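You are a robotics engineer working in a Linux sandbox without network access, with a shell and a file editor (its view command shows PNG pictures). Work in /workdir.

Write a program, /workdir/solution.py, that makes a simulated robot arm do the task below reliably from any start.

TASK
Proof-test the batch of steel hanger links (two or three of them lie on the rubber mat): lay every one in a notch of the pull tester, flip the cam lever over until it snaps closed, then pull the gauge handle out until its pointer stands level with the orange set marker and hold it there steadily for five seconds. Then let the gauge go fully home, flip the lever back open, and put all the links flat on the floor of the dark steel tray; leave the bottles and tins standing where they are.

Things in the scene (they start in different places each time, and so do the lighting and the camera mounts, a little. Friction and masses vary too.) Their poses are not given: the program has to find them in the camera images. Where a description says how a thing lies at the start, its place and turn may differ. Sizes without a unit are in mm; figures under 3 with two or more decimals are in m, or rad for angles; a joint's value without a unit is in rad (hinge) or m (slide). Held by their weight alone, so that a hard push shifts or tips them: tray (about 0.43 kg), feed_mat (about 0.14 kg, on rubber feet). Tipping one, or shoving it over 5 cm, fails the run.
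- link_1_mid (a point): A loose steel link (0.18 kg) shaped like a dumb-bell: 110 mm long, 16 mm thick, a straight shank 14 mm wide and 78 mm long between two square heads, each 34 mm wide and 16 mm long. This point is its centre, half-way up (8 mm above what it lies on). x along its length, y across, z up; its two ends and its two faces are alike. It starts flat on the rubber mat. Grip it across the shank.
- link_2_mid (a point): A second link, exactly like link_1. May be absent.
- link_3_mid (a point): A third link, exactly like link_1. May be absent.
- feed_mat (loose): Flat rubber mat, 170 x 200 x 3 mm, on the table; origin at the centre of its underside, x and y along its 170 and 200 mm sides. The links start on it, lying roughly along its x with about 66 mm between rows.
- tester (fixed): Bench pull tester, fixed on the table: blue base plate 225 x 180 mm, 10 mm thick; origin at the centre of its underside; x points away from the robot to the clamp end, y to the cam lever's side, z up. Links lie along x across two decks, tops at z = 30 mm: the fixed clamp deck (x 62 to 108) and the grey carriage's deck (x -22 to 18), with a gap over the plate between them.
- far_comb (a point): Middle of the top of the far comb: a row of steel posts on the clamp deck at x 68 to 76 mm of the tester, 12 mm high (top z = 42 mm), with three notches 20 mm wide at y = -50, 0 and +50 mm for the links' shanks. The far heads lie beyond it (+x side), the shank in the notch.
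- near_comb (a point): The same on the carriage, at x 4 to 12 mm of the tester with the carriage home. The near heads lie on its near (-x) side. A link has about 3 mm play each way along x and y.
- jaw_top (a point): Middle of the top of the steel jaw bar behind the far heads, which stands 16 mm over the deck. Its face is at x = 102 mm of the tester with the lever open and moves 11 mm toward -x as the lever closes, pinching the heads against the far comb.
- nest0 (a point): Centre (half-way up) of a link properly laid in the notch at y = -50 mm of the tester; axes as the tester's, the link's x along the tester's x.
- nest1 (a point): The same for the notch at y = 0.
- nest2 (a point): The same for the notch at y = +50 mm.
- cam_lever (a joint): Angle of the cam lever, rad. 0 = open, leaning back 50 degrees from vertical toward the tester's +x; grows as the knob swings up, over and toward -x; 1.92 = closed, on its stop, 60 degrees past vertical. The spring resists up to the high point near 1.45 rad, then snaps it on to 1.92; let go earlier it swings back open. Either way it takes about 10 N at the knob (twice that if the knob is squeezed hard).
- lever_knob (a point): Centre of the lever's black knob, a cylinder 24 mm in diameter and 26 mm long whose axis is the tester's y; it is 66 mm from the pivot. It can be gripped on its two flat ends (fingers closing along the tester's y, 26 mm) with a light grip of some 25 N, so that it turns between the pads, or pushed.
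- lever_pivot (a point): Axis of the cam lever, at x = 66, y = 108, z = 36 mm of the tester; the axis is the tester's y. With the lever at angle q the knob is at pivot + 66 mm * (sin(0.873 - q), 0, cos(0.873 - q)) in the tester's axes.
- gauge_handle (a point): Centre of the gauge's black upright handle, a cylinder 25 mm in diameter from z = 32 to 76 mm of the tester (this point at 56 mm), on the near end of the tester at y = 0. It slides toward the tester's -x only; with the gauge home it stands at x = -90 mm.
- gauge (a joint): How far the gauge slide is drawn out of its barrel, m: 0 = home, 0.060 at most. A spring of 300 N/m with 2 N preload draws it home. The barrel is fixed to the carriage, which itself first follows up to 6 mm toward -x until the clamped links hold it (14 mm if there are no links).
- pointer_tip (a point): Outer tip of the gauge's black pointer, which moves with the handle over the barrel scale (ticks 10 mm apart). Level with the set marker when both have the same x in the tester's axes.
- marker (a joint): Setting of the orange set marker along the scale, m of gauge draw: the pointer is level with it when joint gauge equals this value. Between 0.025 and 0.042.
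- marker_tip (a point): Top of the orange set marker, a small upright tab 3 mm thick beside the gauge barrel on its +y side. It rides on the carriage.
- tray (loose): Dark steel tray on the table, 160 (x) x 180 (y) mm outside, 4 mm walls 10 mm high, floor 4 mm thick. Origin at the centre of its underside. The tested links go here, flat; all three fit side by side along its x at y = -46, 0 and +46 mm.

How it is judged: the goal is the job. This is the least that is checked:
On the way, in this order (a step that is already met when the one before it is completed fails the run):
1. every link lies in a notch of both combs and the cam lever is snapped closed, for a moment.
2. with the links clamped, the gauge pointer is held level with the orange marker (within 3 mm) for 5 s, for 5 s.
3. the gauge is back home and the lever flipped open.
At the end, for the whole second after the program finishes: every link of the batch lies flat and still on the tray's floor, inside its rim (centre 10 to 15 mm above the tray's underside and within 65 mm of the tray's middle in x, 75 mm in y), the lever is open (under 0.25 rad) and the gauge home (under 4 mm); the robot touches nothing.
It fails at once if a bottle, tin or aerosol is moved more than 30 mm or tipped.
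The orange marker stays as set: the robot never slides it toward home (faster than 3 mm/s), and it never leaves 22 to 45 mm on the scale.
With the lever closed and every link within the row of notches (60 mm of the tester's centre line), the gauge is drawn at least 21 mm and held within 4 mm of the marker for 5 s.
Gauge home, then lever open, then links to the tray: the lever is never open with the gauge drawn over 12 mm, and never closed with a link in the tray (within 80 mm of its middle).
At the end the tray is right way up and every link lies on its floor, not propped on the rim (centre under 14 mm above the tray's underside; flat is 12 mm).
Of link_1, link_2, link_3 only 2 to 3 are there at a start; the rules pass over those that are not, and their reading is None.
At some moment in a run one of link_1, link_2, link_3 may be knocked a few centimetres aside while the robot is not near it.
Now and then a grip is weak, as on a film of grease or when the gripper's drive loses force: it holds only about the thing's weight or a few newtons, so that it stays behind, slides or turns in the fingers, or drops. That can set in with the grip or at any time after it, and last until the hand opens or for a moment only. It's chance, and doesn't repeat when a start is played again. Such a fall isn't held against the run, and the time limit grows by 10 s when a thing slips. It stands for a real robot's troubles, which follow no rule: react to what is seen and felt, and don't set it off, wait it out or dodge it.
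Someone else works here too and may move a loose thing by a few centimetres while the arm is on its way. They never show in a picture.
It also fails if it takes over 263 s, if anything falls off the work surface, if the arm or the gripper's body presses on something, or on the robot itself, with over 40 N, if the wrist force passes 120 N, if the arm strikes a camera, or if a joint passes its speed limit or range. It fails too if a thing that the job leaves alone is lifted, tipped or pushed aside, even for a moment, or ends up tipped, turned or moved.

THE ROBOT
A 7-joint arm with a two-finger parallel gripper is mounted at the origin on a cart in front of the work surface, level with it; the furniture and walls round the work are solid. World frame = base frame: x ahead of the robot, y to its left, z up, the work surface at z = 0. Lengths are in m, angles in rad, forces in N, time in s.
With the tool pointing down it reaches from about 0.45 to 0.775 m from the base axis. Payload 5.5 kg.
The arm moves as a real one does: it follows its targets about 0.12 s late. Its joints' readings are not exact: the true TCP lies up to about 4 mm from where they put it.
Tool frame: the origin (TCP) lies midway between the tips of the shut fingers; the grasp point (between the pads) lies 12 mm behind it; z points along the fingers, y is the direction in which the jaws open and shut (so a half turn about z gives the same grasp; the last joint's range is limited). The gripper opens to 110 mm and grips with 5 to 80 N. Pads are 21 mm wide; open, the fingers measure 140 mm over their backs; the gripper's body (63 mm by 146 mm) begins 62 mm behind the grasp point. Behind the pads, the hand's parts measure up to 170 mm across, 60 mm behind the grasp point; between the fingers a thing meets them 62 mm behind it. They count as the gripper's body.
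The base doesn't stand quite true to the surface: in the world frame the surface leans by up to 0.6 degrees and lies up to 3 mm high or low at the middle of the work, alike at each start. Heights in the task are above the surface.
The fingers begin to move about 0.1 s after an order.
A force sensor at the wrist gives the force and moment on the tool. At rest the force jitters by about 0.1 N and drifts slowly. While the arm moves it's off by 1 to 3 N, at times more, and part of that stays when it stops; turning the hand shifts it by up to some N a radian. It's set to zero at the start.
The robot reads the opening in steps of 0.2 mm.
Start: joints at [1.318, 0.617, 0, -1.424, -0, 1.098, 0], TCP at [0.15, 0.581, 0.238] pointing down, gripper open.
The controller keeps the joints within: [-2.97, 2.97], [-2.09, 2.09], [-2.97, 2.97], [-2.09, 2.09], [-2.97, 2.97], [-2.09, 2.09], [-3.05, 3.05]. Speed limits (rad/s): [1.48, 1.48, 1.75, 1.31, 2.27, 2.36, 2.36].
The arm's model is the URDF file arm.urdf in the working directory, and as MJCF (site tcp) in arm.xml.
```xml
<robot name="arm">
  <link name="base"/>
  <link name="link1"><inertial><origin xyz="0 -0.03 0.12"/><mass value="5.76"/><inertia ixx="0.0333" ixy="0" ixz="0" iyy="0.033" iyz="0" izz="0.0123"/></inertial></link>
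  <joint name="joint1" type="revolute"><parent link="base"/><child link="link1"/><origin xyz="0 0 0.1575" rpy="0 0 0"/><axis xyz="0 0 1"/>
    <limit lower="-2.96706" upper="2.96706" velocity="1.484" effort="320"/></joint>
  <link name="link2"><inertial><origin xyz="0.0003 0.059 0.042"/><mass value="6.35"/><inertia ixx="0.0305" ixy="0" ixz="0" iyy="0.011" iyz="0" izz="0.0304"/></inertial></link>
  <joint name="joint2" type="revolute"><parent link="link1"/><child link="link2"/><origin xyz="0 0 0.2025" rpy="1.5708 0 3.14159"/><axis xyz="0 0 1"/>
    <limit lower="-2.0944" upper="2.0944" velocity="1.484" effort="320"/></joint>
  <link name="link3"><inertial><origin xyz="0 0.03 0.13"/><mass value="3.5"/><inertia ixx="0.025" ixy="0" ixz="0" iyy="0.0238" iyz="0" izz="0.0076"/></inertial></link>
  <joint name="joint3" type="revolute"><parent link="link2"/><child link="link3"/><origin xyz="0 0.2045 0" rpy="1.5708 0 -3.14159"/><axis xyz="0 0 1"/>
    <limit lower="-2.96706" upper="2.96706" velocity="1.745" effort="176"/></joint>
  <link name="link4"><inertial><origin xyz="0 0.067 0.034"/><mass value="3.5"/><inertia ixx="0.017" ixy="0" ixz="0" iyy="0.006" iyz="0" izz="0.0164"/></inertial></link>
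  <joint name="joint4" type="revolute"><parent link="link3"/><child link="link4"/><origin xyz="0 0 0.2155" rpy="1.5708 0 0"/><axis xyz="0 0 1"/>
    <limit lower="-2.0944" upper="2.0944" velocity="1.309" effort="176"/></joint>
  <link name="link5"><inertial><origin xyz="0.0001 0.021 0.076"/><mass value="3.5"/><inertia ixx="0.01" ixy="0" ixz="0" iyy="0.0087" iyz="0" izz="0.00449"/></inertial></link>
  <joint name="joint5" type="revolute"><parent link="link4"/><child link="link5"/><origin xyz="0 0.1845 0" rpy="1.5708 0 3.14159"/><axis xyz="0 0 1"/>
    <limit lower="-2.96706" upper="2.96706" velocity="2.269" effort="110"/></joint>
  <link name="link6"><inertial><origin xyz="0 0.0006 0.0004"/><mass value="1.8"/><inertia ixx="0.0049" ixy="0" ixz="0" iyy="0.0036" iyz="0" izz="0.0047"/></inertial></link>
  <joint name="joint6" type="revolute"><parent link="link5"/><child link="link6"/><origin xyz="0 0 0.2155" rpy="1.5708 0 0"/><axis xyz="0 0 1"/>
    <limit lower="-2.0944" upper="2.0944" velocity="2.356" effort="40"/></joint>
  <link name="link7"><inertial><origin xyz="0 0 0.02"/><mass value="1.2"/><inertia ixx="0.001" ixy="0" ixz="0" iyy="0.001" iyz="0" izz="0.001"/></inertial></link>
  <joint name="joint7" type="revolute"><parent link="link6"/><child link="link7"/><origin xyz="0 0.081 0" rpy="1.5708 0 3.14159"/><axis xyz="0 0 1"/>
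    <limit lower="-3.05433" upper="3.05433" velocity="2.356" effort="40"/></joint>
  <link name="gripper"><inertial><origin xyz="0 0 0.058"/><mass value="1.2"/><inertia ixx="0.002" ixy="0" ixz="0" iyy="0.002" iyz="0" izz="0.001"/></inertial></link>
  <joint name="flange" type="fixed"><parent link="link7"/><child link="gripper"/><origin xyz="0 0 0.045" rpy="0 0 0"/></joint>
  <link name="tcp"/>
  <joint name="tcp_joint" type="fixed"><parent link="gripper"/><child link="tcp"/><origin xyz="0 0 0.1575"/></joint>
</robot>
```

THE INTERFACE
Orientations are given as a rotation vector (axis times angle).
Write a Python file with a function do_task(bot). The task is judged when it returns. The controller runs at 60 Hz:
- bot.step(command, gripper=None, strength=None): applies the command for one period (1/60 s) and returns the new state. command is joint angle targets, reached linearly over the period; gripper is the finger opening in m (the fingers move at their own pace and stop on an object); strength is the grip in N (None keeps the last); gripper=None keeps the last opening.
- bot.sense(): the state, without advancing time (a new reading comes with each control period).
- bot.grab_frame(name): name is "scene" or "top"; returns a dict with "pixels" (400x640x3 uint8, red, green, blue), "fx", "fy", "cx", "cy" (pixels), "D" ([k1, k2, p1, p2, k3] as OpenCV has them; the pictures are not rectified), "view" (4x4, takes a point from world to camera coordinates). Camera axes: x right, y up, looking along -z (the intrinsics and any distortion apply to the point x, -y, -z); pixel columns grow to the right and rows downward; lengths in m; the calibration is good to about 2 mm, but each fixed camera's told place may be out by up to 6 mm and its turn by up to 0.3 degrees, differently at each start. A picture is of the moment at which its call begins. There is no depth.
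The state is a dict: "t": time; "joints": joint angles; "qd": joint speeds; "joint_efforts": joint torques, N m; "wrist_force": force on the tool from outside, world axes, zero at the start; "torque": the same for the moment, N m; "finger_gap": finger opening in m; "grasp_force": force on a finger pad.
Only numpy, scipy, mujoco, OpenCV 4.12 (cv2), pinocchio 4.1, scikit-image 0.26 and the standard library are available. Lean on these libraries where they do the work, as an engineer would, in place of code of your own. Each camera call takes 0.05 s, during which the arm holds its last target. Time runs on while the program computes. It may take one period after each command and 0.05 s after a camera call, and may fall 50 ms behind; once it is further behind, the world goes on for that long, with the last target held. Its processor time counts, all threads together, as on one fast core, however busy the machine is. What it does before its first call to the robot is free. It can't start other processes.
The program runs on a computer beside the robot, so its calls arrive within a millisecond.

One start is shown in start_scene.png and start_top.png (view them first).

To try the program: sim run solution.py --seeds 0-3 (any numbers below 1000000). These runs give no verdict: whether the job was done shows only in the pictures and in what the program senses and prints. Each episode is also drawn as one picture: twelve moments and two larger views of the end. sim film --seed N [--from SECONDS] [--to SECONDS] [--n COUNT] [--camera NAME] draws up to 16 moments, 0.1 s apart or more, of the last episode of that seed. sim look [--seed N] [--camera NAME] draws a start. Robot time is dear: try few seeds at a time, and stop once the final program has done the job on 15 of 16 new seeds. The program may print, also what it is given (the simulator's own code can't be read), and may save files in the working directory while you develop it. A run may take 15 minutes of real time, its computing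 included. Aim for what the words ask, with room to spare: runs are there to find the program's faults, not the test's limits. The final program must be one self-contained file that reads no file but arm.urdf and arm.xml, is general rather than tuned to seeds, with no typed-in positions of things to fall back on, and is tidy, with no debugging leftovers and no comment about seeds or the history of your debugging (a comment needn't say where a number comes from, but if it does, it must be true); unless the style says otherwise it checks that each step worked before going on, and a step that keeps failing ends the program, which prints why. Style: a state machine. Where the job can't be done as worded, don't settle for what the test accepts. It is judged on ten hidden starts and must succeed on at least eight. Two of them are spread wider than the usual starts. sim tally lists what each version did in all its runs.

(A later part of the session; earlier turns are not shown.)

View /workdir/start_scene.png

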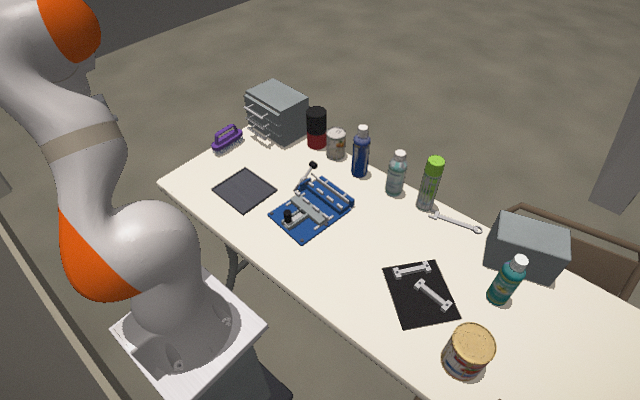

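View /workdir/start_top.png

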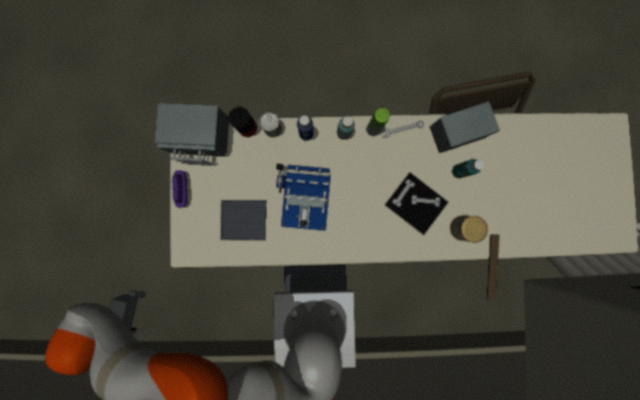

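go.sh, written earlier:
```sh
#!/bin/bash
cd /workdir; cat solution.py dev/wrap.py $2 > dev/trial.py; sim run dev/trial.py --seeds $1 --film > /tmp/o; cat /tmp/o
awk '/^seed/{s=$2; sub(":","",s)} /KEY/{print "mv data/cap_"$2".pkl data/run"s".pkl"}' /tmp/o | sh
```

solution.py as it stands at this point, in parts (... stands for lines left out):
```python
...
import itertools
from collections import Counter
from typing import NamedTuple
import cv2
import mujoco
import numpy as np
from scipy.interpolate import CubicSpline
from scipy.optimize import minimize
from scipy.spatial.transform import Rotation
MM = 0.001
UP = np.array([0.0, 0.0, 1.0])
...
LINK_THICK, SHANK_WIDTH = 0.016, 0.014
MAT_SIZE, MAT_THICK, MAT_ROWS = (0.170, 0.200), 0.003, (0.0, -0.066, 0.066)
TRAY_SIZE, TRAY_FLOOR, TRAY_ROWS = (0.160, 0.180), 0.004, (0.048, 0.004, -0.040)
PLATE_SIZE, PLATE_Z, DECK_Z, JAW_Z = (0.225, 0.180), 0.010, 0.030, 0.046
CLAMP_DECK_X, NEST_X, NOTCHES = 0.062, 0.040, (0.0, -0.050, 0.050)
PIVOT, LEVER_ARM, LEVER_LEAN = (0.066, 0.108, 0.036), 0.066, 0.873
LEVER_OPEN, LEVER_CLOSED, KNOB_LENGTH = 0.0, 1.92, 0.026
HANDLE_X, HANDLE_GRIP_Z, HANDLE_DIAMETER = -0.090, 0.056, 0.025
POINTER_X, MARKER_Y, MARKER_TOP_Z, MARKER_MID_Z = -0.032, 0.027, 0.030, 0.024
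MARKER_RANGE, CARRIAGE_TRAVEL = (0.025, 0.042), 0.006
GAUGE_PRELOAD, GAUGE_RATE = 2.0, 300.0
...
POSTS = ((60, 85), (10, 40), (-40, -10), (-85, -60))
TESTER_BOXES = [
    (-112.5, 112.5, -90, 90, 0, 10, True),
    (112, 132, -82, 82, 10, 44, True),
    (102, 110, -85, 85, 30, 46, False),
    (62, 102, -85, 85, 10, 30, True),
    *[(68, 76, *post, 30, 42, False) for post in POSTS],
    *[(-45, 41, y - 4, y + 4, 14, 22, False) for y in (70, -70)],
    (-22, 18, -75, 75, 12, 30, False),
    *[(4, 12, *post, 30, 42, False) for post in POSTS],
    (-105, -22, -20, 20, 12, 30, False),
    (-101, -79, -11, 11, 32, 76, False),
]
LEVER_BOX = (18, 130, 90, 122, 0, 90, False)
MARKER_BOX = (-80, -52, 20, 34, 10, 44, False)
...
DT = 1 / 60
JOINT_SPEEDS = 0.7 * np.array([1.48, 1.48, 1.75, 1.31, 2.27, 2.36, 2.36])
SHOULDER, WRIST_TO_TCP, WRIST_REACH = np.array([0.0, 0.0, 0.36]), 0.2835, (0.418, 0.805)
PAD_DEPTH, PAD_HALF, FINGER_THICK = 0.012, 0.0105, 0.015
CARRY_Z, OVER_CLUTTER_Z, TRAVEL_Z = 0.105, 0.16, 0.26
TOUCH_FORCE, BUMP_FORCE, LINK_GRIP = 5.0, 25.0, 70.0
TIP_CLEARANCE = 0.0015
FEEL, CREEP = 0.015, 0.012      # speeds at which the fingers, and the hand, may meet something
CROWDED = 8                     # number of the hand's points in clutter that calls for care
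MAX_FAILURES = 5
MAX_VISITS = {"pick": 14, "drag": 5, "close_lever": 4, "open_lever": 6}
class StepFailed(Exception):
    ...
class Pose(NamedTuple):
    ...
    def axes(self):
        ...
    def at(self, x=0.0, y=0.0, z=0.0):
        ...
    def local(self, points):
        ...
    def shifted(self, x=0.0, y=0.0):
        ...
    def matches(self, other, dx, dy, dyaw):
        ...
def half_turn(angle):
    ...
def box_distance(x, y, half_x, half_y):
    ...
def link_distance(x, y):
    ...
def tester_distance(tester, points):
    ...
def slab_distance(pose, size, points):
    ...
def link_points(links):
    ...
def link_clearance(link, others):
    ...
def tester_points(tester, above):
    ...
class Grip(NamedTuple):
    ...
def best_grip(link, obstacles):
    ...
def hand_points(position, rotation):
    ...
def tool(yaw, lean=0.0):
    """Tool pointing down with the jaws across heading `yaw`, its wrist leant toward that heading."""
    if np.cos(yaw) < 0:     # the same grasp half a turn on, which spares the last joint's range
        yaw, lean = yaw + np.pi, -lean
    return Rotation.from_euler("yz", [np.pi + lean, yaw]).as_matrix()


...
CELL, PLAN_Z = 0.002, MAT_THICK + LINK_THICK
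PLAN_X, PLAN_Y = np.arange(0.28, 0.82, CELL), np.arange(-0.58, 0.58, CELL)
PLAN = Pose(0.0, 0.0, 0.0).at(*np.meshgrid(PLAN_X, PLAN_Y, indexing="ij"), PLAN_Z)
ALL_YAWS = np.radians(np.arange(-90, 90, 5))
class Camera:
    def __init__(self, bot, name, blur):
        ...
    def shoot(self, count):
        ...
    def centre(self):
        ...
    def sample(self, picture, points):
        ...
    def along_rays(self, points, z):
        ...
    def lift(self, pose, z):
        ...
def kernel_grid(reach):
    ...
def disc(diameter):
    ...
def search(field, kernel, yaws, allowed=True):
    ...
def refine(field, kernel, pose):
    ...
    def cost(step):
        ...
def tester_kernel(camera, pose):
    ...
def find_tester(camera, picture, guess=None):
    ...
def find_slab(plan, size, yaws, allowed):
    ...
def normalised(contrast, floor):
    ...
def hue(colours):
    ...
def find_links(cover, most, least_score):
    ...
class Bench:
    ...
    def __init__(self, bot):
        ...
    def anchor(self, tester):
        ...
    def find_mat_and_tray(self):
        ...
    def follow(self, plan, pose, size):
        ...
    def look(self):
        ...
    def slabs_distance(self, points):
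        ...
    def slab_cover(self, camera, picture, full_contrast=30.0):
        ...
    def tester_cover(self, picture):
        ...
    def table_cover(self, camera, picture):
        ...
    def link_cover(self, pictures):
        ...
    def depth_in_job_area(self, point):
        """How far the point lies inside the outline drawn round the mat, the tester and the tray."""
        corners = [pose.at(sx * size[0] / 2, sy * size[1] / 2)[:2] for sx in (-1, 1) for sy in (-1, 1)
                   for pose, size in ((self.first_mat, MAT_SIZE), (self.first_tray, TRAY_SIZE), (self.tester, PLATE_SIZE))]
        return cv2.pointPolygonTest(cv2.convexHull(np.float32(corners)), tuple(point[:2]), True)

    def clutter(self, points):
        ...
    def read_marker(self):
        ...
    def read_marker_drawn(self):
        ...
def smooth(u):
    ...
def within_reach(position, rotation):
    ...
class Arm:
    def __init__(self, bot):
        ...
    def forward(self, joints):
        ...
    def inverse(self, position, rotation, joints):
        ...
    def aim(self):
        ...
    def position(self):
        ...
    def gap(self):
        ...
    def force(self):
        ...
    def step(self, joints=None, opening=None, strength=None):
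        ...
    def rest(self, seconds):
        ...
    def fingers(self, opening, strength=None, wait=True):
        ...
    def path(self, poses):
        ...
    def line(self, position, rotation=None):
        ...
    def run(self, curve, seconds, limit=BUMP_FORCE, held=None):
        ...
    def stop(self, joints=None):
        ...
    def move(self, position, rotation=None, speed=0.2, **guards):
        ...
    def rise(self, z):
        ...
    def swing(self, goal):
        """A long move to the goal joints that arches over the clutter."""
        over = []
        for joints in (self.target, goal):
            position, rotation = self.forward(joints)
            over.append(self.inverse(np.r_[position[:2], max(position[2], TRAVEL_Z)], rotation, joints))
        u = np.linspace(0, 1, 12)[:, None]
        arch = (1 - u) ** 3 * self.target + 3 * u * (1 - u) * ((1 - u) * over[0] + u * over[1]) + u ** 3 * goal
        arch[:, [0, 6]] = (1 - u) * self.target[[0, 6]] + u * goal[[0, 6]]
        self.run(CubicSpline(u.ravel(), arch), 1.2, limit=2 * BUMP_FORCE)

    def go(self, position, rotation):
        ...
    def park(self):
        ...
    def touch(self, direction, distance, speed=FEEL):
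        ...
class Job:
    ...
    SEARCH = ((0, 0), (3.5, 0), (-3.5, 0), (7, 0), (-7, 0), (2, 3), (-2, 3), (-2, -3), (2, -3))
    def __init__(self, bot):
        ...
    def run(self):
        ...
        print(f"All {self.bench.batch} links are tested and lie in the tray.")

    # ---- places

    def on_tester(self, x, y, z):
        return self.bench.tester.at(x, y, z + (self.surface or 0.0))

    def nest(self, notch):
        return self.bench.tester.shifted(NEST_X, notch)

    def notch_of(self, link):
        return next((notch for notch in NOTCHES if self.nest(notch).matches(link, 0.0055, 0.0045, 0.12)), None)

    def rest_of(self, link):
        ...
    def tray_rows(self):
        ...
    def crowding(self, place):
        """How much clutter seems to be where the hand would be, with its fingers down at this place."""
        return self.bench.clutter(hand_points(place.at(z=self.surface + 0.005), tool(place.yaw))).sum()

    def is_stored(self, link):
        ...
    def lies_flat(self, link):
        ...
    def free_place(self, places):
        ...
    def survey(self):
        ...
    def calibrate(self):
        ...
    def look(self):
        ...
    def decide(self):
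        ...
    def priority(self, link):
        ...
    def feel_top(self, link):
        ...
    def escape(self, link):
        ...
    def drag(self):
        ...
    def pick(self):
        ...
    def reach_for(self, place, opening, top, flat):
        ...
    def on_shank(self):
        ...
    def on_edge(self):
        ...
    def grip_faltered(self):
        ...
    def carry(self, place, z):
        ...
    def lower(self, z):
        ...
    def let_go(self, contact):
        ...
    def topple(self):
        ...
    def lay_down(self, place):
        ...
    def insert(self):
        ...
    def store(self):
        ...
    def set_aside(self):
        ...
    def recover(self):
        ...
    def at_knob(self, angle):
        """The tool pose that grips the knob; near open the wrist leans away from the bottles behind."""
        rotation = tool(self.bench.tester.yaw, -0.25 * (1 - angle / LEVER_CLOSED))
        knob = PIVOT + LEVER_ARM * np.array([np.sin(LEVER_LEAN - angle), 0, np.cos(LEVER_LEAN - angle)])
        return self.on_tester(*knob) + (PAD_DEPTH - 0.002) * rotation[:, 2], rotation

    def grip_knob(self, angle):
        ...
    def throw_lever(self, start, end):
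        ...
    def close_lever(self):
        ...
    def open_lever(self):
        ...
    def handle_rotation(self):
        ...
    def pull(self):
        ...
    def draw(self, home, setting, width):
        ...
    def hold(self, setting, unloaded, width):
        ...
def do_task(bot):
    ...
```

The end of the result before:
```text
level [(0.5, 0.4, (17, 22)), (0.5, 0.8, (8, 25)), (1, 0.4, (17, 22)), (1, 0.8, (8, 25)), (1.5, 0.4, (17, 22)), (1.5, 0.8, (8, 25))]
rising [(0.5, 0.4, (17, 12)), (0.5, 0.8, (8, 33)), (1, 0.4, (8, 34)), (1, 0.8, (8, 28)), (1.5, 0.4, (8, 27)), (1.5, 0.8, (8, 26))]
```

```bash
cd /workdir; python - <<'E'
exec(open('dev/ed.py').read())
rep('''        return self.bench.clutter(hand_points(place.at(z=self.surface + 0.005), tool(place.yaw))).sum()
''','''        points = hand_points(place.at(z=self.surface + 0.005), tool(place.yaw))
        in_knob = np.linalg.norm(points - self.knob(LEVER_OPEN), axis=1) < 0.018
        return self.bench.clutter(points).sum() + 3 * in_knob.sum()
''')
rep('"""How much clutter seems to be where the hand would be, with its fingers down at this place."""','"""How much clutter, or of the knob, is where the hand would be with its fingers down here."""')
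rep('''    def nest(self, notch):''','''    def knob(self, angle):
        lean = LEVER_LEAN - angle
        return self.on_tester(*(PIVOT + LEVER_ARM * np.array([np.sin(lean), 0, np.cos(lean)])))

    def nest(self, notch):''')
rep('''        knob = PIVOT + LEVER_ARM * np.array([np.sin(LEVER_LEAN - angle), 0, np.cos(LEVER_LEAN - angle)])
        return self.on_tester(*knob) + ''','''        return self.knob(angle) + ''')
rep("z + (self.surface or 0.0))","z + self.surface)")
save()
E
cat > dev/kin.py <<'E'
import sys,itertools,types;sys.path.insert(0,'.')
import numpy as np,solution as S
class Bot:
    def __init__(s):s.q=np.array([1.318,0.617,0,-1.424,0,1.098,0]);s.t=0;s.Q=[s.q];s.g=.026
    def sense(s):return dict(joints=s.q,t=s.t,wrist_force=np.zeros(3),finger_gap=s.g,grasp_force=70)
    def step(s,q,*a):s.q=q;s.t+=1/60;s.Q.append(q);return s.sense()
V=np.array([1.48,1.48,1.75,1.31,2.27,2.36,2.36]);worst=np.zeros(7);ws=0
for x,y,w in itertools.product((.46,.5,.58,.65),(-.2,-.1,0,.1,.2),(-.3,0,.3)):
    b=Bot();j=S.Job(b);j.surface=0;j.bench=types.SimpleNamespace(tester=S.Pose(x,y,w),marker=.042,read_marker_drawn=lambda:None);j.hold=lambda*a:0
    j.arm.touch=lambda *a,**k:j.arm.position
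    try:
        j.close_lever();j.arm.park();t=b.t;j.pull();t=b.t-t;j.open_lever();j.arm.park()
    except S.StepFailed as e:print(x,y,w,e);continue
    Q=np.array(b.Q);sp=(np.abs(np.diff(Q,axis=0))*60/V).max();worst=np.maximum(worst,np.abs(Q).max(0));ws=max(ws,sp)
    if t>13.5 or sp>.75:print(x,y,w,'t',round(t,1),sp.round(2),np.abs(Q).max(0).round(2))
print(worst.round(2),ws)
for r,a,w in itertools.product((.37,.42,.6,.77),(-.95,-.4,.4,.95),(-1.56,0,1.56)):
    b=Bot();A=S.Arm(b);p=S.Pose(r*np.cos(a),r*np.sin(a),w)
    try:
        A.go(p.at(z=.105),S.tool(w));A.move(p.at(z=0));A.rise(.105);A.move(np.array([.6,0,.105]),S.tool(0));A.park()
    except S.StepFailed as e:print(r,a,w,e);continue
    Q=np.array(b.Q);sp=(np.abs(np.diff(Q,axis=0))*60/V).max()
    if sp>.75:print(r,a,w,sp)
E
python dev/kin.py; awk 'length>120{print FILENAME":"NR": "length}' solution.py; sed -n '/^class Job/,$p' solution.py
```

```text
0.46 0.1 0.3 t 14.5 0.7 [1.32 0.93 0.   2.08 0.88 1.29 2.97]
0.46 0.2 0.3 t 14.3 0.69 [1.32 0.97 0.   2.07 0.84 1.33 2.89]
0.5 0.1 0.3 t 14.4 0.7 [1.32 0.93 0.   2.08 1.04 1.22 2.95]
0.5 0.2 0.3 t 14.5 0.69 [1.32 0.99 0.   2.05 0.85 1.34 2.83]
0.58 -0.2 0.3 t 16.8 0.7 [1.32 0.95 0.   2.07 1.59 1.11 2.86]
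0.58 -0.1 0.3 t 16.0 0.7 [1.32 0.95 0.   2.08 1.36 1.14 2.85]
0.58 0 0.3 t 15.5 0.7 [1.32 0.95 0.   2.08 1.31 1.15 2.88]
0.58 0.1 0.3 t 14.7 0.7 [1.32 0.99 0.   2.   1.07 1.23 2.79]
0.58 0.2 0.3 t 14.1 0.7 [1.32 1.05 0.   1.85 0.88 1.36 2.7 ]
0.65 -0.2 0.3 t 16.4 0.7 [1.32 1.   0.   1.93 1.71 1.14 2.77]
0.65 -0.1 0.3 t 15.5 0.7 [1.32 0.99 0.   1.94 1.49 1.13 2.76]
0.65 0 0.3 t 14.8 0.7 [1.32 1.01 0.   1.9  1.27 1.15 2.71]
0.65 0.1 0.3 t 14.2 0.7 [1.32 1.06 0.   1.8  1.07 1.25 2.65]
0.65 0.2 -0.3 [0.571 0.256 0.26 ] is out of reach
0.65 0.2 0.3 t 13.7 0.7 [1.32 1.15 0.   1.66 0.91 1.38 2.58]
[1.32 1.28 0.   2.08 1.71 1.83 2.97] 0.6993707881725306
solution.py:423: 123
class Job:
    """The state machine. Each state is a method that returns the next state, or None when done."""

    # Places at which a link is tried, in mm from the middle of its notch.
    SEARCH = ((0, 0), (3.5, 0), (-3.5, 0), (7, 0), (-7, 0), (2, 3), (-2, 3), (-2, -3), (2, -3))

    def __init__(self, bot):
        self.bot, self.arm, self.bench = bot, Arm(bot), None
        self.surface = None         # height of the work surface at the tester
        self.seated = set()         # notches in which a link was felt to lie on the decks
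        self.clamped = self.tested = False
        self.link = self.grip = None    # the link being moved, and the grip on it once it is held
        self.others = []
        self.misses = 0                 # tries in a row that did not get hold of a link
        self.obstructed = False         # the hand met something on its last way down to a link

    def run(self):
        state, visits, failures = self.survey, Counter(), Counter()
        while state is not None:
            name = state.__name__
            visits[name] += 1
            if visits[name] > MAX_VISITS.get(name, np.inf):
                print(f"Giving up: {name} was done {MAX_VISITS[name]} times and the job is no further.")
                return
            try:
                state = state()
            except StepFailed as reason:
                failures[name] += 1
                print(f"{self.bot.sense()['t']:.1f} s, {name}: {reason}")
                if failures[name] >= MAX_FAILURES:
                    print(f"Giving up: {name} failed {MAX_FAILURES} times.")
                    return
                state = self.survey if self.bench is None else self.recover
        print(f"All {self.bench.batch} links are tested and lie in the tray.")

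    # ---- places

    def on_tester(self, x, y, z):
        return self.bench.tester.at(x, y, z + self.surface)

    def knob(self, angle):
        lean = LEVER_LEAN - angle
        return self.on_tester(*(PIVOT + LEVER_ARM * np.array([np.sin(lean), 0, np.cos(lean)])))

    def nest(self, notch):
        return self.bench.tester.shifted(NEST_X, notch)

    def notch_of(self, link):
        return next((notch for notch in NOTCHES if self.nest(notch).matches(link, 0.0055, 0.0045, 0.12)), None)

    def rest_of(self, link):
        return [other for other in self.bench.links if other is not link]

    def tray_rows(self):
        """The links' places in the tray, filled from the tester's side, away from the clutter."""
        side = np.sign(self.bench.tray.local(self.bench.tester.at())[1])
        return [self.bench.tray.shifted(0, side * row) for row in TRAY_ROWS]

    def crowding(self, place):
        """How much clutter, or of the knob, is where the hand would be with its fingers down here."""
        points = hand_points(place.at(z=self.surface + 0.005), tool(place.yaw))
        in_knob = np.linalg.norm(points - self.knob(LEVER_OPEN), axis=1) < 0.018
        return self.bench.clutter(points).sum() + 3 * in_knob.sum()

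    def is_stored(self, link):
        in_row = any(row.matches(link, 0.013, 0.008, 0.1) for row in self.tray_rows())
        return in_row and link_clearance(link, self.rest_of(link)) > 0.002

    def lies_flat(self, link):
        """Whether the link is clear of all that could prop it up."""
        points = link_points([link])
        to_tray = slab_distance(self.bench.tray, TRAY_SIZE, points)
        return (tester_distance(self.bench.tester, points).min() > 0
                and (to_tray.min() > 0 or to_tray.max() < -0.005)
                and link_clearance(link, self.rest_of(link)) > -MM)

    def free_place(self, places):
        """The first of the places at which the held link and the fingers clear the other links."""
        points = link_points(self.others)
        for place in places:
            x, y = place.local(points)
            fingers = box_distance(x - self.grip.along, y, PAD_HALF, 0.015 + FINGER_THICK)
            if np.minimum(link_distance(x, y), fingers).min(initial=1.0) > 0.003:
                return place
        return None

    # ---- states

    def survey(self):
        self.bench = Bench(self.bot)
        print(f"{self.bench.batch} links, marker at {self.bench.marker / MM:.1f} mm")
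        return self.calibrate

    def calibrate(self):
        """Feel for the plate (z), the face of the clamp deck (x) and both sides of the handle (y)."""
        arm, tester = self.arm, self.bench.tester
        along, across, _ = tester.axes
        arm.fingers(0.0, 20, wait=False)
        arm.go(tester.at(NEST_X, 0, CARRY_Z), tool(tester.yaw))
        for x in NEST_X + np.array([0, -0.009, 0.009]):
            arm.move(tester.at(x, 0, JAW_Z + 0.004))
            plate = arm.touch(-UP, 0.052)
            if plate is not None and plate[2] < PLATE_Z + 0.010:
                break
            arm.rise(JAW_Z + 0.004)
        else:
            raise StepFailed("the gap between the decks was not found")
        surface = plate[2] - PLATE_Z
        arm.move(plate + 0.010 * UP)
        deck = arm.touch(along, 0.028)
        if deck is None:
            raise StepFailed("the clamp deck was not felt")
        dx = tester.local(deck)[0] + PAD_HALF - CLAMP_DECK_X
        arm.move(deck - 0.005 * along)
        arm.rise(CARRY_Z)
        arm.fingers(0.056, wait=False)
        arm.move(tester.at(HANDLE_X + dx, 0, CARRY_Z))
        arm.move(tester.at(HANDLE_X + dx, 0, surface + 0.082))
        if arm.touch(-UP, 0.018, speed=0.025) is not None:
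            raise StepFailed("a finger came down on the handle")
        play = arm.gap - HANDLE_DIAMETER
        left = arm.touch(across, play, speed=0.025)
        if left is None:
            raise StepFailed("the handle was not felt")
        arm.move(left - (play - 0.006) * across)
        right = arm.touch(-across, 0.012)
        if right is None or abs((left - right) @ across - play) > 0.003:
            raise StepFailed("the handle does not feel as wide as it is")
        arm.move((left + right) / 2)
        arm.rise(CARRY_Z)
        self.surface = surface
        self.bench.anchor(tester.shifted(dx, tester.local((left + right) / 2)[1]))
        return self.look

    def look(self):
        """Park and find everything afresh."""
        bench = self.bench
        self.arm.park()
        bench.look()
        if len(bench.links) < bench.batch:
            raise StepFailed(f"only {len(bench.links)} of {bench.batch} links are to be seen")
        self.seated &= {self.notch_of(link) for link in bench.links}
        return self.decide

    def decide(self):
        """Choose the next piece of work from where the links lie."""
        bench = self.bench
        if self.tested:
            waiting = [link for link in bench.links if not self.is_stored(link)]
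        else:
            waiting = [link for link in bench.links if self.notch_of(link) not in self.seated]
        if self.clamped:
            return self.open_lever if self.tested or waiting else self.pull
        if not waiting:
            return None if self.tested else self.close_lever
        self.link = max(waiting, key=self.priority)
        self.others = self.rest_of(self.link)
        return self.drag if self.escape(self.link) else self.pick

    def priority(self, link):
        """Links that lie in the way come first, then those with room for the fingers, outermost first."""
        points = link_points([link])
        in_the_way = self.notch_of(link) not in self.seated and (
            tester_distance(self.bench.tester, points).min() < 0
            or slab_distance(self.bench.tray, TRAY_SIZE, points).min() < 0)
        room = min(best_grip(link, link_points(self.rest_of(link))).room, 0.008)
        return in_the_way, room, -self.bench.depth_in_job_area(link.at())

    def feel_top(self, link):
        """The height of the link's top, by touch."""
        arm = self.arm
        arm.fingers(0.0, 20, wait=False)
        arm.go(link.at(z=self.surface + CARRY_Z), tool(link.yaw))
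        if self.notch_of(link) is not None:
            arm.move(link.at(z=self.surface + JAW_Z + LINK_THICK + 0.004))
        contact = self.lower(-0.008)
        if contact is None:
            raise StepFailed("nothing was felt where the link was seen")
        arm.rise(self.surface + CARRY_Z)
        return contact[2] - self.surface

    def escape(self, link):
        """How far the link has to be moved sideways for the hand to have room; zero if it has."""
        if not self.lies_flat(link):
            return 0.0
        if self.obstructed:
            return np.copysign(0.025, link.local(self.bench.mat.at())[1])
        return min((0.0, 0.012, -0.012, 0.024, -0.024, 0.036, -0.036),
                   key=lambda shift: self.crowding(link.shifted(0, shift)) + 1000 * abs(shift))

    def drag(self):
        """Hook the shank and draw the link away from clutter, to which the hand turns its thin side."""
        arm, link, shift = self.arm, self.link, self.escape(self.link)
        side, behind = np.sign(shift), SHANK_WIDTH / 2 + PAD_HALF
        hooks = [link.shifted(along, -side * (behind + 0.005)) for along in (0.0, 0.018, -0.018)]
        finger = np.mgrid[-20:21:4, -16:17:4, 40:101:30].reshape(3, -1) * MM
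        hook = sorted(hooks, key=lambda hook: self.bench.clutter(hook.at(*finger)).sum() // CROWDED)[self.misses % 3]
        self.misses += 1
        arm.fingers(0.0, 20, wait=False)
        arm.go(hook.at(z=self.surface + OVER_CLUTTER_Z), tool(link.yaw + side * np.pi / 2, 0.3))
        contact = arm.touch(-UP, OVER_CLUTTER_Z + 0.008, speed=CREEP)
        if contact is None or contact[2] > self.surface + 0.014:
            raise StepFailed("the fingers found no way down behind the link")
        self.misses, self.obstructed = 0, False
        arm.move(hook.at(0, shift + side * 0.005, contact[2] + 0.005), speed=0.03, limit=12)
        arm.move(arm.aim[0] - 0.003 * side * link.axes[1])
        arm.rise(self.surface + OVER_CLUTTER_Z)
        return self.look

    def pick(self):
        arm, link = self.arm, self.link
        notch, flat = self.notch_of(link), self.lies_flat(link)
        if notch in self.seated:
            link, top = self.nest(notch).shifted(-0.002), DECK_Z + LINK_THICK
        elif flat:
            top = MAT_THICK + LINK_THICK
        else:
            top = self.feel_top(link)
            if notch is not None and not self.tested and abs(top - DECK_Z - LINK_THICK) < 0.002:
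                self.seated.add(notch)
                return self.decide
        self.seated.discard(notch)
        grip = best_grip(link, np.r_[link_points(self.others), tester_points(self.bench.tester, top - 0.012)])
        aside = (0.0, 0.005, -0.005)[self.misses % 3]
        self.misses += 1
        self.reach_for(link.shifted(grip.along, aside), grip.opening, top, flat)
        arm.fingers(0.0, LINK_GRIP)
        if not self.on_shank:
            raise StepFailed(f"the fingers closed to {arm.gap / MM:.1f} mm, which is not the shank")
        self.grip, self.misses, arm.weakest_grip = grip, 0, LINK_GRIP
        arm.move(arm.aim[0] + 0.016 * UP, speed=0.05, held=SHANK_WIDTH)
        arm.move(np.r_[arm.aim[0][:2], self.surface + max(CARRY_Z, top + 0.03)], held=SHANK_WIDTH)
        if self.on_edge:
            return self.set_aside
        if self.tested:
            return self.store
        return self.insert if flat and abs(grip.along) < 0.015 else self.set_aside

    def reach_for(self, place, opening, top, flat):
        """Bring the open fingers down astride the shank, feeling all the way where clutter may be near."""
        arm = self.arm
        cramped = flat and (self.bench.depth_in_job_area(place.at()) < 0.02 or self.crowding(place) > CROWDED)
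        arm.fingers(opening, 20, wait=False)
        arm.go(place.at(z=self.surface + (OVER_CLUTTER_Z if cramped else CARRY_Z)), tool(place.yaw))
        if not cramped:
            arm.move(place.at(z=self.surface + top + 0.008))
        # On the mat or the table the fingertips find the surface; elsewhere they stop just short of it.
        lowest = self.surface + top - LINK_THICK + (-0.012 if flat else TIP_CLEARANCE)
        arm.touch(-UP, arm.aim[0][2] - lowest, speed=CREEP if cramped else FEEL)
        depth = self.surface + top - arm.position[2]
        if depth < 0.006:
            self.obstructed = cramped and depth < -0.008
            raise StepFailed("the hand came down on something beside the link")

    @property
    def on_shank(self):
        """Whether the fingers are as far apart as on the shank, be it square or rolled."""
        return SHANK_WIDTH - 0.003 < self.arm.gap < np.hypot(SHANK_WIDTH, LINK_THICK) + MM

    @property
    def on_edge(self):
        """Whether the fingers are on the shank's faces rather than its sides."""
        return self.arm.gap > (SHANK_WIDTH + LINK_THICK) / 2

    @property
    def grip_faltered(self):
        """Whether the grip has been weak, so that the link may have slid or turned in it."""
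        return self.arm.weakest_grip < 0.7 * LINK_GRIP

    def carry(self, place, z):
        """Bring the held link over a place and down to height z; less far if it may hang low or clutter is near."""
        position = place.at(self.grip.along, 0, self.surface + CARRY_Z)
        self.arm.move(position, tool(place.yaw), held=SHANK_WIDTH)
        z += TIP_CLEARANCE + (0.025 if self.grip_faltered else 0.0)
        if self.crowding(place) <= CROWDED:
            self.arm.move(np.r_[position[:2], self.surface + z], speed=0.12, held=SHANK_WIDTH)

    def lower(self, z):
        """Feel down, to height z at most. Returns the tool's place at contact, or None."""
        return self.arm.touch(-UP, self.arm.aim[0][2] - self.surface - z)

    def let_go(self, contact):
        if contact is not None:
            self.arm.move(contact + 0.0003 * UP)
        if self.on_edge:
            self.topple()
        else:
            self.arm.fingers(0.030)
        self.grip = None
        self.arm.rise(self.surface + CARRY_Z)
        if contact is None:
            raise StepFailed("the link was not felt to touch down")

    def topple(self):
        """Release a link that stands on its edge and tip it over with one finger, toward the tester.
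        The finger rises with the shank's corner; a level push would only drag the mat along."""
        arm = self.arm
        position, rotation = arm.aim
        across = rotation[:, 1] * np.sign(rotation[:, 1] @ (self.bench.tester.at() - position))
        arm.fingers(0.05)
        self.grip = None
        arm.move(position + 0.002 * UP + 0.015 * across, speed=0.05)
        arm.move(position + 0.021 * UP + 0.037 * across, speed=0.03)

    def lay_down(self, place):
        self.carry(place, 0.022)
        contact = self.lower(-0.008)
        if contact is not None and contact[2] > self.surface + 0.012:
            self.arm.fingers(0.0, 12)       # one end is down first: a light grip lets the link turn level
            contact = self.lower(-0.008)
        self.let_go(contact)

    def insert(self):
        """Lower the link into a free notch, trying nearby when it comes to rest on a comb."""
        arm = self.arm
        nest = self.free_place([self.nest(notch) for notch in NOTCHES])
        if nest is None:
            return self.set_aside
        hover = JAW_Z + 0.003
        self.carry(nest, hover)
        for dx, dy in self.SEARCH:
            if dx or dy:
                arm.rise(self.surface + hover + TIP_CLEARANCE)
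                arm.move(nest.at(self.grip.along + dx * MM, dy * MM, arm.aim[0][2]), held=SHANK_WIDTH)
            contact = self.lower(DECK_Z - 0.0015)
            height = 0.0 if contact is None else contact[2] - self.surface - TIP_CLEARANCE - DECK_Z
            if height < 0.005:
                self.let_go(contact)
                if abs(height) < 0.002:
                    self.seated.add(self.notch_of(nest))
                return self.look
            if self.grip_faltered or height < 0.010:
                raise StepFailed("the link has shifted in the fingers")
        raise StepFailed("the link does not go into the notch")

    def store(self):
        place = self.free_place(self.tray_rows())
        if place is None:
            return self.set_aside
        self.lay_down(place)
        return self.look

    def set_aside(self):
        """Lay the held link on the mat, from where it can be gripped squarely."""
        place = self.free_place([self.bench.mat.shifted(0, row) for row in MAT_ROWS])
        if place is None:
            raise StepFailed("there is no room on the mat")
        self.lay_down(place)
        return self.look

    def recover(self):
        """After a failed step: get clear, and put down a link that is still in the hand."""
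        arm = self.arm
        holding = self.grip is not None and self.on_shank
        if not holding:
            self.grip = None
            arm.fingers(min(arm.gap + 0.012, 0.1), 20)
        position, rotation = arm.aim
        if position[2] < CARRY_Z:
            arm.move(position - 0.03 * rotation[:, 2], speed=0.05, limit=2 * BUMP_FORCE)
        arm.rise(CARRY_Z + 0.02)
        if holding:
            return self.set_aside
        return self.calibrate if self.surface is None else self.look

    def at_knob(self, angle):
        """The tool pose that grips the knob; near open the wrist leans away from the bottles behind."""
        rotation = tool(self.bench.tester.yaw, -0.25 * (1 - angle / LEVER_CLOSED))
        return self.knob(angle) + (PAD_DEPTH - 0.002) * rotation[:, 2], rotation

    def grip_knob(self, angle):
        """Close the fingers where the knob is at this lever angle; returns whether it was there."""
        arm = self.arm
        position, rotation = self.at_knob(angle)
        if np.linalg.norm(position - arm.aim[0]) > 0.01:
            arm.fingers(KNOB_LENGTH + 0.018, 25, wait=False)
            arm.go(position - 0.05 * rotation[:, 2], rotation)
        arm.move(position, rotation, speed=0.06)
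        arm.fingers(0.0, 25)
        return abs(arm.gap - KNOB_LENGTH) < 0.002

    def throw_lever(self, start, end):
        """Carry the knob over, let it settle on its stop, and feel that it stayed there."""
        arm = self.arm
        if self.grip_knob(start):
            angles = np.linspace(start, end + 0.04 * np.sign(start - end), 17)[1:]
            arm.run(arm.path([self.at_knob(angle) for angle in angles]), 2.6, limit=60, held=KNOB_LENGTH)
            arm.rest(0.15)
        else:
            arm.fingers(KNOB_LENGTH + 0.018)
            arm.rise(self.surface + CARRY_Z + 0.015)
        arm.fingers(KNOB_LENGTH + 0.018)
        if not self.grip_knob(end):
            raise StepFailed("the lever did not stay over")
        arm.fingers(KNOB_LENGTH + 0.018)
        position, rotation = arm.aim
        arm.move(position - 0.05 * rotation[:, 2])

    def close_lever(self):
        self.throw_lever(LEVER_OPEN, LEVER_CLOSED)
        self.clamped = True
        return self.look

    def open_lever(self):
        self.throw_lever(LEVER_CLOSED, LEVER_OPEN)
        self.clamped = False
        return self.look

    def handle_rotation(self):
        """A grip from the +y side, with one finger behind the handle and the marker left in the
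        scene camera's view; turned further where the arm could not otherwise draw the handle out."""
        drawn = self.on_tester(HANDLE_X - CARRIAGE_TRAVEL - MARKER_RANGE[1], 0, HANDLE_GRIP_Z)
        for heading in np.radians([90, 80, 70, 60, 45]):
            rotation = tool(self.bench.tester.yaw + heading, 0.9)
            if np.allclose(within_reach(drawn + PAD_DEPTH * rotation[:, 2], rotation), rotation):
                break
        return rotation

    def pull(self):
        """Draw the handle until the pointer is level with the marker, hold, and ease it home."""
        arm, along = self.arm, self.bench.tester.axes[0]
        rotation = self.handle_rotation()
        fingers = rotation[:, 2]
        grasp = self.on_tester(HANDLE_X - 0.002, 0, HANDLE_GRIP_Z) + PAD_DEPTH * fingers
        arm.fingers(0.046, 20, wait=False)
        arm.go(grasp - 0.05 * fingers + 0.04 * UP, rotation)
        arm.move(grasp - 0.035 * fingers)
        arm.move(grasp, speed=0.06)
        unloaded = arm.rest(0.2)
        arm.fingers(0.0, 60)
        width = arm.gap
        if abs(width - HANDLE_DIAMETER) > 0.002:
            raise StepFailed("the fingers did not close on the handle")
        home = arm.touch(along, 0.007, speed=0.005)
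        if home is None:
            raise StepFailed("the gauge's home stop was not felt")
        try:
            setting = self.bench.marker
            self.draw(home, setting, width)
            second = self.bench.read_marker_drawn()
            if second is not None:
                # Split the difference between the cameras, but stay within 1 mm of the sharper one.
                setting = second + np.clip((setting - second) / 2, -MM, MM)
            self.draw(home, setting, width)
            self.hold(setting, unloaded, width)
            self.tested = True
        finally:
            if arm.gap > width - 0.004:     # the handle is still between the fingers
                arm.move(home - 0.002 * along, speed=0.025, limit=40)
        arm.fingers(0.046)
        arm.move(grasp - 0.05 * fingers)
        arm.move(self.on_tester(HANDLE_X, 0.03, CARRY_Z + 0.02), tool(self.bench.tester.yaw))
        return self.open_lever

    def draw(self, home, setting, width):
        """Draw the handle on by what the joint readings say is missing for this gauge setting."""
        arm, along = self.arm, self.bench.tester.axes[0]
        missing = CARRIAGE_TRAVEL + setting - (home - arm.position) @ along
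        arm.move(arm.aim[0] - missing * along, speed=0.02, limit=40, held=width)
        arm.rest(0.25)

    def hold(self, setting, unloaded, width):
        """Keep the proof load on for six seconds, watching the grip and the spring's pull."""
        arm, along = self.arm, self.bench.tester.axes[0]
        load = (arm.rest(0.3) - unloaded) @ along
        expected = GAUGE_PRELOAD + GAUGE_RATE * setting
        if abs(load - expected) > 4.0:
            raise StepFailed(f"the gauge pulls with {load:.1f} N instead of {expected:.1f} N")
        for _ in range(60):
            if abs((arm.rest(0.1) - unloaded) @ along - load) > 2.0 or abs(arm.gap - width) > MM:
                raise StepFailed("the handle slipped during the hold")
        print(f"Held the gauge at {setting / MM:.1f} mm ({load:.1f} N) for 6 s")


def do_task(bot):
    Job(bot).run()
```

```bash
cd /workdir; python - <<'E'
exec(open('dev/ed.py').read())
rep('''    if np.cos(yaw) < 0:     # the same grasp half a turn on, which spares the last joint's range
        yaw, lean = yaw + np.pi, -lean
''','')
rep('''        arm.go(hook.at(z=self.surface + OVER_CLUTTER_Z), tool(link.yaw + side * np.pi / 2, 0.3))
''','''        heading = link.yaw + side * np.pi / 2
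        yaw = half_turn(heading)
        arm.go(hook.at(z=self.surface + OVER_CLUTTER_Z), tool(yaw, 0.3 * np.cos(heading - yaw)))
''')
rep('''        corners = [pose.at(sx * size[0] / 2, sy * size[1] / 2)[:2] for sx in (-1, 1) for sy in (-1, 1)
                   for pose, size in ((self.first_mat, MAT_SIZE), (self.first_tray, TRAY_SIZE), (self.tester, PLATE_SIZE))]
''','''        things = (self.first_mat, MAT_SIZE), (self.first_tray, TRAY_SIZE), (self.tester, PLATE_SIZE)
        corners = [pose.at(x * size[0], y * size[1])[:2] for pose, size in things
                   for x in (-0.5, 0.5) for y in (-0.5, 0.5)]
''')
rep('''            over.append(self.inverse(np.r_[position[:2], max(position[2], TRAVEL_Z)], rotation, joints))
''','''            upright = tool(np.arctan2(-rotation[0, 1], rotation[1, 1]))
            over.append(self.inverse(np.r_[position[:2], max(position[2], TRAVEL_Z)], upright, joints))
''')
save()
E
python dev/kin.py
```

```bash
cd /workdir; dev/go.sh 200-203; python dev/p6.py 200
```

View /workdir/pics/z1.png

```text
0.58 -0.2 0.3 t 13.6 0.7 [1.32 0.95 0.   2.   1.59 1.13 0.69]
0.65 -0.2 0.3 t 14.3 0.7 [1.32 1.   0.   1.91 1.71 1.18 0.69]
0.65 -0.1 0.3 t 13.5 0.69 [1.32 0.99 0.   1.9  1.49 1.18 0.63]
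0.65 0.2 -0.3 t 14.2 0.7 [1.32 1.47 0.   1.42 0.53 1.96 0.76]
[1.32 1.47 0.   2.08 1.71 1.96 1.02] 0.6973842293744819
```

```text
seed 200: ran (121.7 s, 7.87 s of it while the program computed)
  peaks (forces smoothed over 0.04 s; joint_speed as a share of its limit): {'wrist_N': 35.43, 'joint_speed': 0.69}
  printed:
    2 links, marker at 38.9 mm
        0.0 survey F0 
        2.0 calibrate F55 shift [array([0. , 5.4]), array([-8.5, -3. ])] z 0.9 [0.517, 0.033, -0.094]
       15.7 look F7  M[-9.3 70.4  1.4] M[-15.  -36.3  25.6] sc[0.91, 0.9]
       18.8 pick F28 5.1 [18.  0. 50.]
       24.5 insert F40 [39.9 -0.  31.3]
       30.5 look F7  M[-15.  -36.1  25.7] T[40.8 -0.4 -0.4] sc[0.9, 0.85]
       33.7 pick F38 4.8 [18.  0. 50.]
       39.3 insert F37 [ 39.9 -50.   31.3]
       45.1 look F7  T[ 39.7 -50.9  -0.1] T[40.8 -0.4 -0.3] sc[0.84, 0.84]
       48.4 close_lever F23 
       56.5 look F6  T[39.6 -0.9 -0.2] T[ 40.5 -51.2   0.4] sc[0.78, 0.76]
       marker top 38.9 scene 38.9
    Held the gauge at 38.9 mm (13.7 N) for 6 s
       59.3 pull F14 [-88.4  -9.4  48.5]
       79.3 open_lever F16 
       86.6 look F7  T[37.2 -0.9 -0. ] T[ 38.  -51.    0.2] sc[0.82, 0.8]
       89.5 pick F7 None [10.4  0.  40. ]
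       95.5 store F41 4.3 None
      101.0 look F6  Y[-1.9 45.8 -0.1] T[ 38.1 -51.1   0.2] sc[0.88, 0.81]
      105.0 pick F6 None [15.5  0.  50. ]
      111.0 store F38 4.3 None
      116.5 look F7  Y[-1.9 46.2 -0.2] Y[-2.4  1.9  0. ] sc[0.87, 0.88]
    All 2 links are tested and lie in the tray.
    KEY 505401
seed 201: ran (70.67 s, 7.77 s of it while the program computed)
  peaks (forces smoothed over 0.04 s; joint_speed as a share of its limit): {'wrist_N': 29.15, 'joint_speed': 0.69}; upsets: ['link_2 knocked at 10.1 s']
  printed:
    3 links, marker at 41.8 mm
        0.0 survey F0 
        1.9 calibrate F44 shift [array([-3.1, -2.4]), array([-7.4,  0.3])] z 0.1 [0.547, -0.12, 0.026]
       16.0 look F5  M[-17.3  62.6  -4.1] M[ 18.7 -38.1  -5.3] M[-19.6 -63.8  -6.7] sc[0.9, 0.83, 0.89]
       19.7 pick F33 5.3 [18.  0. 50.]
       25.4 insert F32 [39.9  0.  31.3]
       31.6 look F7  M[ 18.6 -38.1  -5.1] M[-19.7 -63.8  -6.6] T[41.1 -0.7  0.2] sc[0.82, 0.9, 0.8]
       35.3 pick F37 21.0 None
    38.3 s, pick: the hand came down on something beside the link
       38.3 recover F3 
       40.2 look F9  M[ 18.7 -38.1  -5.1] M[-19.6 -63.7  -6.7] T[41.2 -0.6  0.2] sc[0.82, 0.89, 0.81]
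       43.1 pick F40 21.0 None
    46.1 s, pick: the hand came down on something beside the link
       46.1 recover F3 
       48.0 look F8  M[ 18.6 -38.1  -5. ] M[-19.8 -63.7  -6.6] T[41.1 -0.6  0.2] sc[0.83, 0.89, 0.8]
       50.8 pick F31 21.0 None
    53.8 s, pick: the hand came down on something beside the link
       53.8 recover F4 
       55.7 look F7  M[ 18.7 -38.1  -5.1] M[-19.6 -63.8  -6.6] T[41.1 -0.6  0.1] sc[0.82, 0.89, 0.8]
       58.6 pick F37 21.0 None
    61.6 s, pick: the hand came down on something beside the link
       61.6 recover F4 
       63.5 look F8  M[ 18.7 -38.2  -5.2] M[-19.6 -63.8  -6.6] T[41.1 -0.6  0.2] sc[0.82, 0.89, 0.8]
       66.3 pick F40 21.0 None
    69.4 s, pick: the hand came down on something beside the link
    Giving up: pick failed 5 times.
    KEY 467523
seed 202: ran (153.24 s, 11.46 s of it while the program computed)
  peaks (forces smoothed over 0.04 s; joint_speed as a share of its limit): {'wrist_N': 30.23, 'joint_speed': 0.7}; upsets: ['link_1 knocked at 33.2 s']
  printed:
    3 links, marker at 31.2 mm
        0.0 survey F0 
        2.1 calibrate F45 shift [array([-7.8,  2.4]), array([0.2, 3.7])] z 0.9 [0.577, 0.065, 0.062]
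       15.9 look F6  M[ 8.6 68.2 -9.6] M[-2.2  5.  -8. ] M[ -6.6 -65.6  -7.5] sc[0.91, 0.9, 0.89]
       19.2 pick F45 2.4 [18.  0. 50.]
       26.5 insert F33 [40.   0.  31.4]
       32.6 look F8  M[ 8.7 68.1 -9.7] M[-2.1  4.9 -8. ] T[40.5  2.4 -0.1] sc[0.91, 0.9, 0.82]
       35.9 pick F45 2.8 [17.7  0.  50. ]
       43.1 insert F29 [ 39.9 -50.   31.3]
       48.7 look F8  M[ 8.7 68.  -9.7] T[ 40.3 -50.5  -0.2] T[40.5  2.4 -0.1] sc[0.92, 0.86, 0.82]
       52.1 pick F40 3.1 [18.  0. 50.]
       59.0 insert F31 [39.9 50.  31.6]
       64.7 look F7  T[ 40.5 -50.5  -0.1] T[40.5  2.4 -0.2] T[41.9 50.2  0.1] sc[0.86, 0.81, 0.75]
       67.8 close_lever F37 
       76.2 look F7  T[ 39.9 -50.5  -0.5] T[40.   2.6 -0.9] T[41.8 50.2 -0.1] sc[0.81, 0.8, 0.73]
       marker top 31.2 scene 30.4
    Held the gauge at 30.8 mm (10.7 N) for 6 s
       79.2 pull F11 [-89.1  -9.4  48.5]
       97.9 open_lever F36 
      105.2 look F7  T[ 38.7 -50.9   1.1] T[38.1  2.6 -0.9] T[39.5 50.5 -0.6] sc[0.81, 0.77, 0.71]
      108.8 pick F7 None [ 9.  0. 32.]
      114.5 store F39 6.5 None
      119.9 look F8  Y[ -2.2 -45.1  -0.1] T[ 38.6 -50.9   1.1] T[37.9  2.4 -0.1] sc[0.86, 0.81, 0.79]
      122.7 pick F8 None [11.7  0.  40. ]
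      128.6 store F38 7.0 None
      134.6 look F8  Y[-2.9 -0.5 -0.6] Y[ -2.2 -45.1  -0.2] T[37.2  2.3 -0.1] sc[0.87, 0.87, 0.81]
      137.3 pick F8 None [15.5  0.  50. ]
      143.2 store F33 7.0 None
      149.2 look F8  Y[-3.  43.5 -0.7] Y[-2.7 -0.6 -0.5] Y[ -2.3 -45.1  -0.2] sc[0.87, 0.86, 0.85]
    All 3 links are tested and lie in the tray.
    KEY 448973
seed 203: ran (189.27 s, 10.16 s of it while the program computed)
  peaks (forces smoothed over 0.04 s; joint_speed as a share of its limit): {'wrist_N': 35.47, 'joint_speed': 0.69}; upsets: ['link_3 knocked at 13.7 s', 'tray was moved 23 mm at 142.3 s']
  printed:
    2 links, marker at 31.7 mm
        0.0 survey F0 
        2.1 calibrate F53 shift [array([-3.2, -7. ]), array([-14. ,   2.2])] z 0.4 [0.525, -0.064, -0.08]
       15.7 look F6  M[-17.  -32.4  24.9] M[-62.5  49.1   4.6] sc[0.86, 0.68]
       19.1 drag F16 8.2 None
       36.2 look F5  M[-17.4 -32.4  24.7] M[-60.1  37.9   6.6] sc[0.85, 0.78]
       38.9 pick F20 5.5 [18.  0. 50.]
       55.3 insert F34 [39.9  0.  31.6]
       61.7 look F6  M[-17.3 -32.3  24.6] T[39.6 -0.3 -1.7] sc[0.86, 0.86]
       65.1 pick F34 5.1 [18.  0. 50.]
       70.8 insert F37 [ 39.9 -50.   31.1]
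       77.0 look F7  T[ 39.7 -50.4  -0.5] T[39.6 -0.2 -1.7] sc[0.86, 0.85]
       80.6 close_lever F22 
       88.8 look F7  T[ 38.3 -51.3   1. ] T[38.7 -1.8  0.4] sc[0.78, 0.76]
       marker top 31.7 scene 31.2
    Held the gauge at 31.4 mm (10.9 N) for 6 s
       91.9 pull F12 [-88.7  -9.4  48.5]
      110.9 open_lever F15 
      118.2 look F7  T[35.  -1.8  0.2] T[ 34.6 -51.1   0.5] sc[0.81, 0.81]
      121.3 pick F7 None [10.2  0.  40. ] WEAK5x34
    127.1 s, pick: the grip was lost
      127.1 recover F4 
      128.8 look F7  T[35.1 -1.9  0.2] T[ 34.7 -51.    0.5] sc[0.81, 0.8]
      132.2 pick F35 46.0 None [ 9.  0. 32.]
      141.5 store F44 4.5 None
      147.0 look F6  Y[13.  28.   0.3] T[ 34.6 -50.9   0.3] sc[0.89, 0.83]
      150.9 pick F45 3.3 [18.  0. 50.]
      158.2 store F52 4.8 None
      162.7 look F6  Y[-0.2 46.   0.2] T[ 34.5 -50.9   0.4] sc[0.9, 0.83]
      166.7 pick F33 45.8 None [11.7  0.  50. ]
      178.3 store F42 4.5 None
      183.8 look F7  Y[-0.3 46.3  0.1] Y[-0.2  2.2 -0.2] sc[0.88, 0.87]
    All 2 links are tested and lie in the tray.
    KEY 266509
seed 200 drawn, picture: /workdir/pics/film_54_200.png
seed 201 drawn, picture: /workdir/pics/film_54_201.png
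seed 202 drawn, picture: /workdir/pics/film_54_202.png
seed 203 drawn, picture: /workdir/pics/film_54_203.png
4 run
200 top 38.9 disp-6 38.9 slide-disp -0.9 carriage 6.2 mass 22.8 [1.9 1.7 1.2 2.1 1.1 0.2]
202 top 31.2 disp-6 30.8 slide-disp 0.3 carriage 5.9 mass 9.7 [ 2.1  1.  -0.1  1.5  0.2 -1.2]
203 top 31.7 disp-6 31.4 slide-disp -0.4 carriage 6.0 mass 22.5 [ 0.9  0.4 -0.1  1.4  0.6 -0.4]
```

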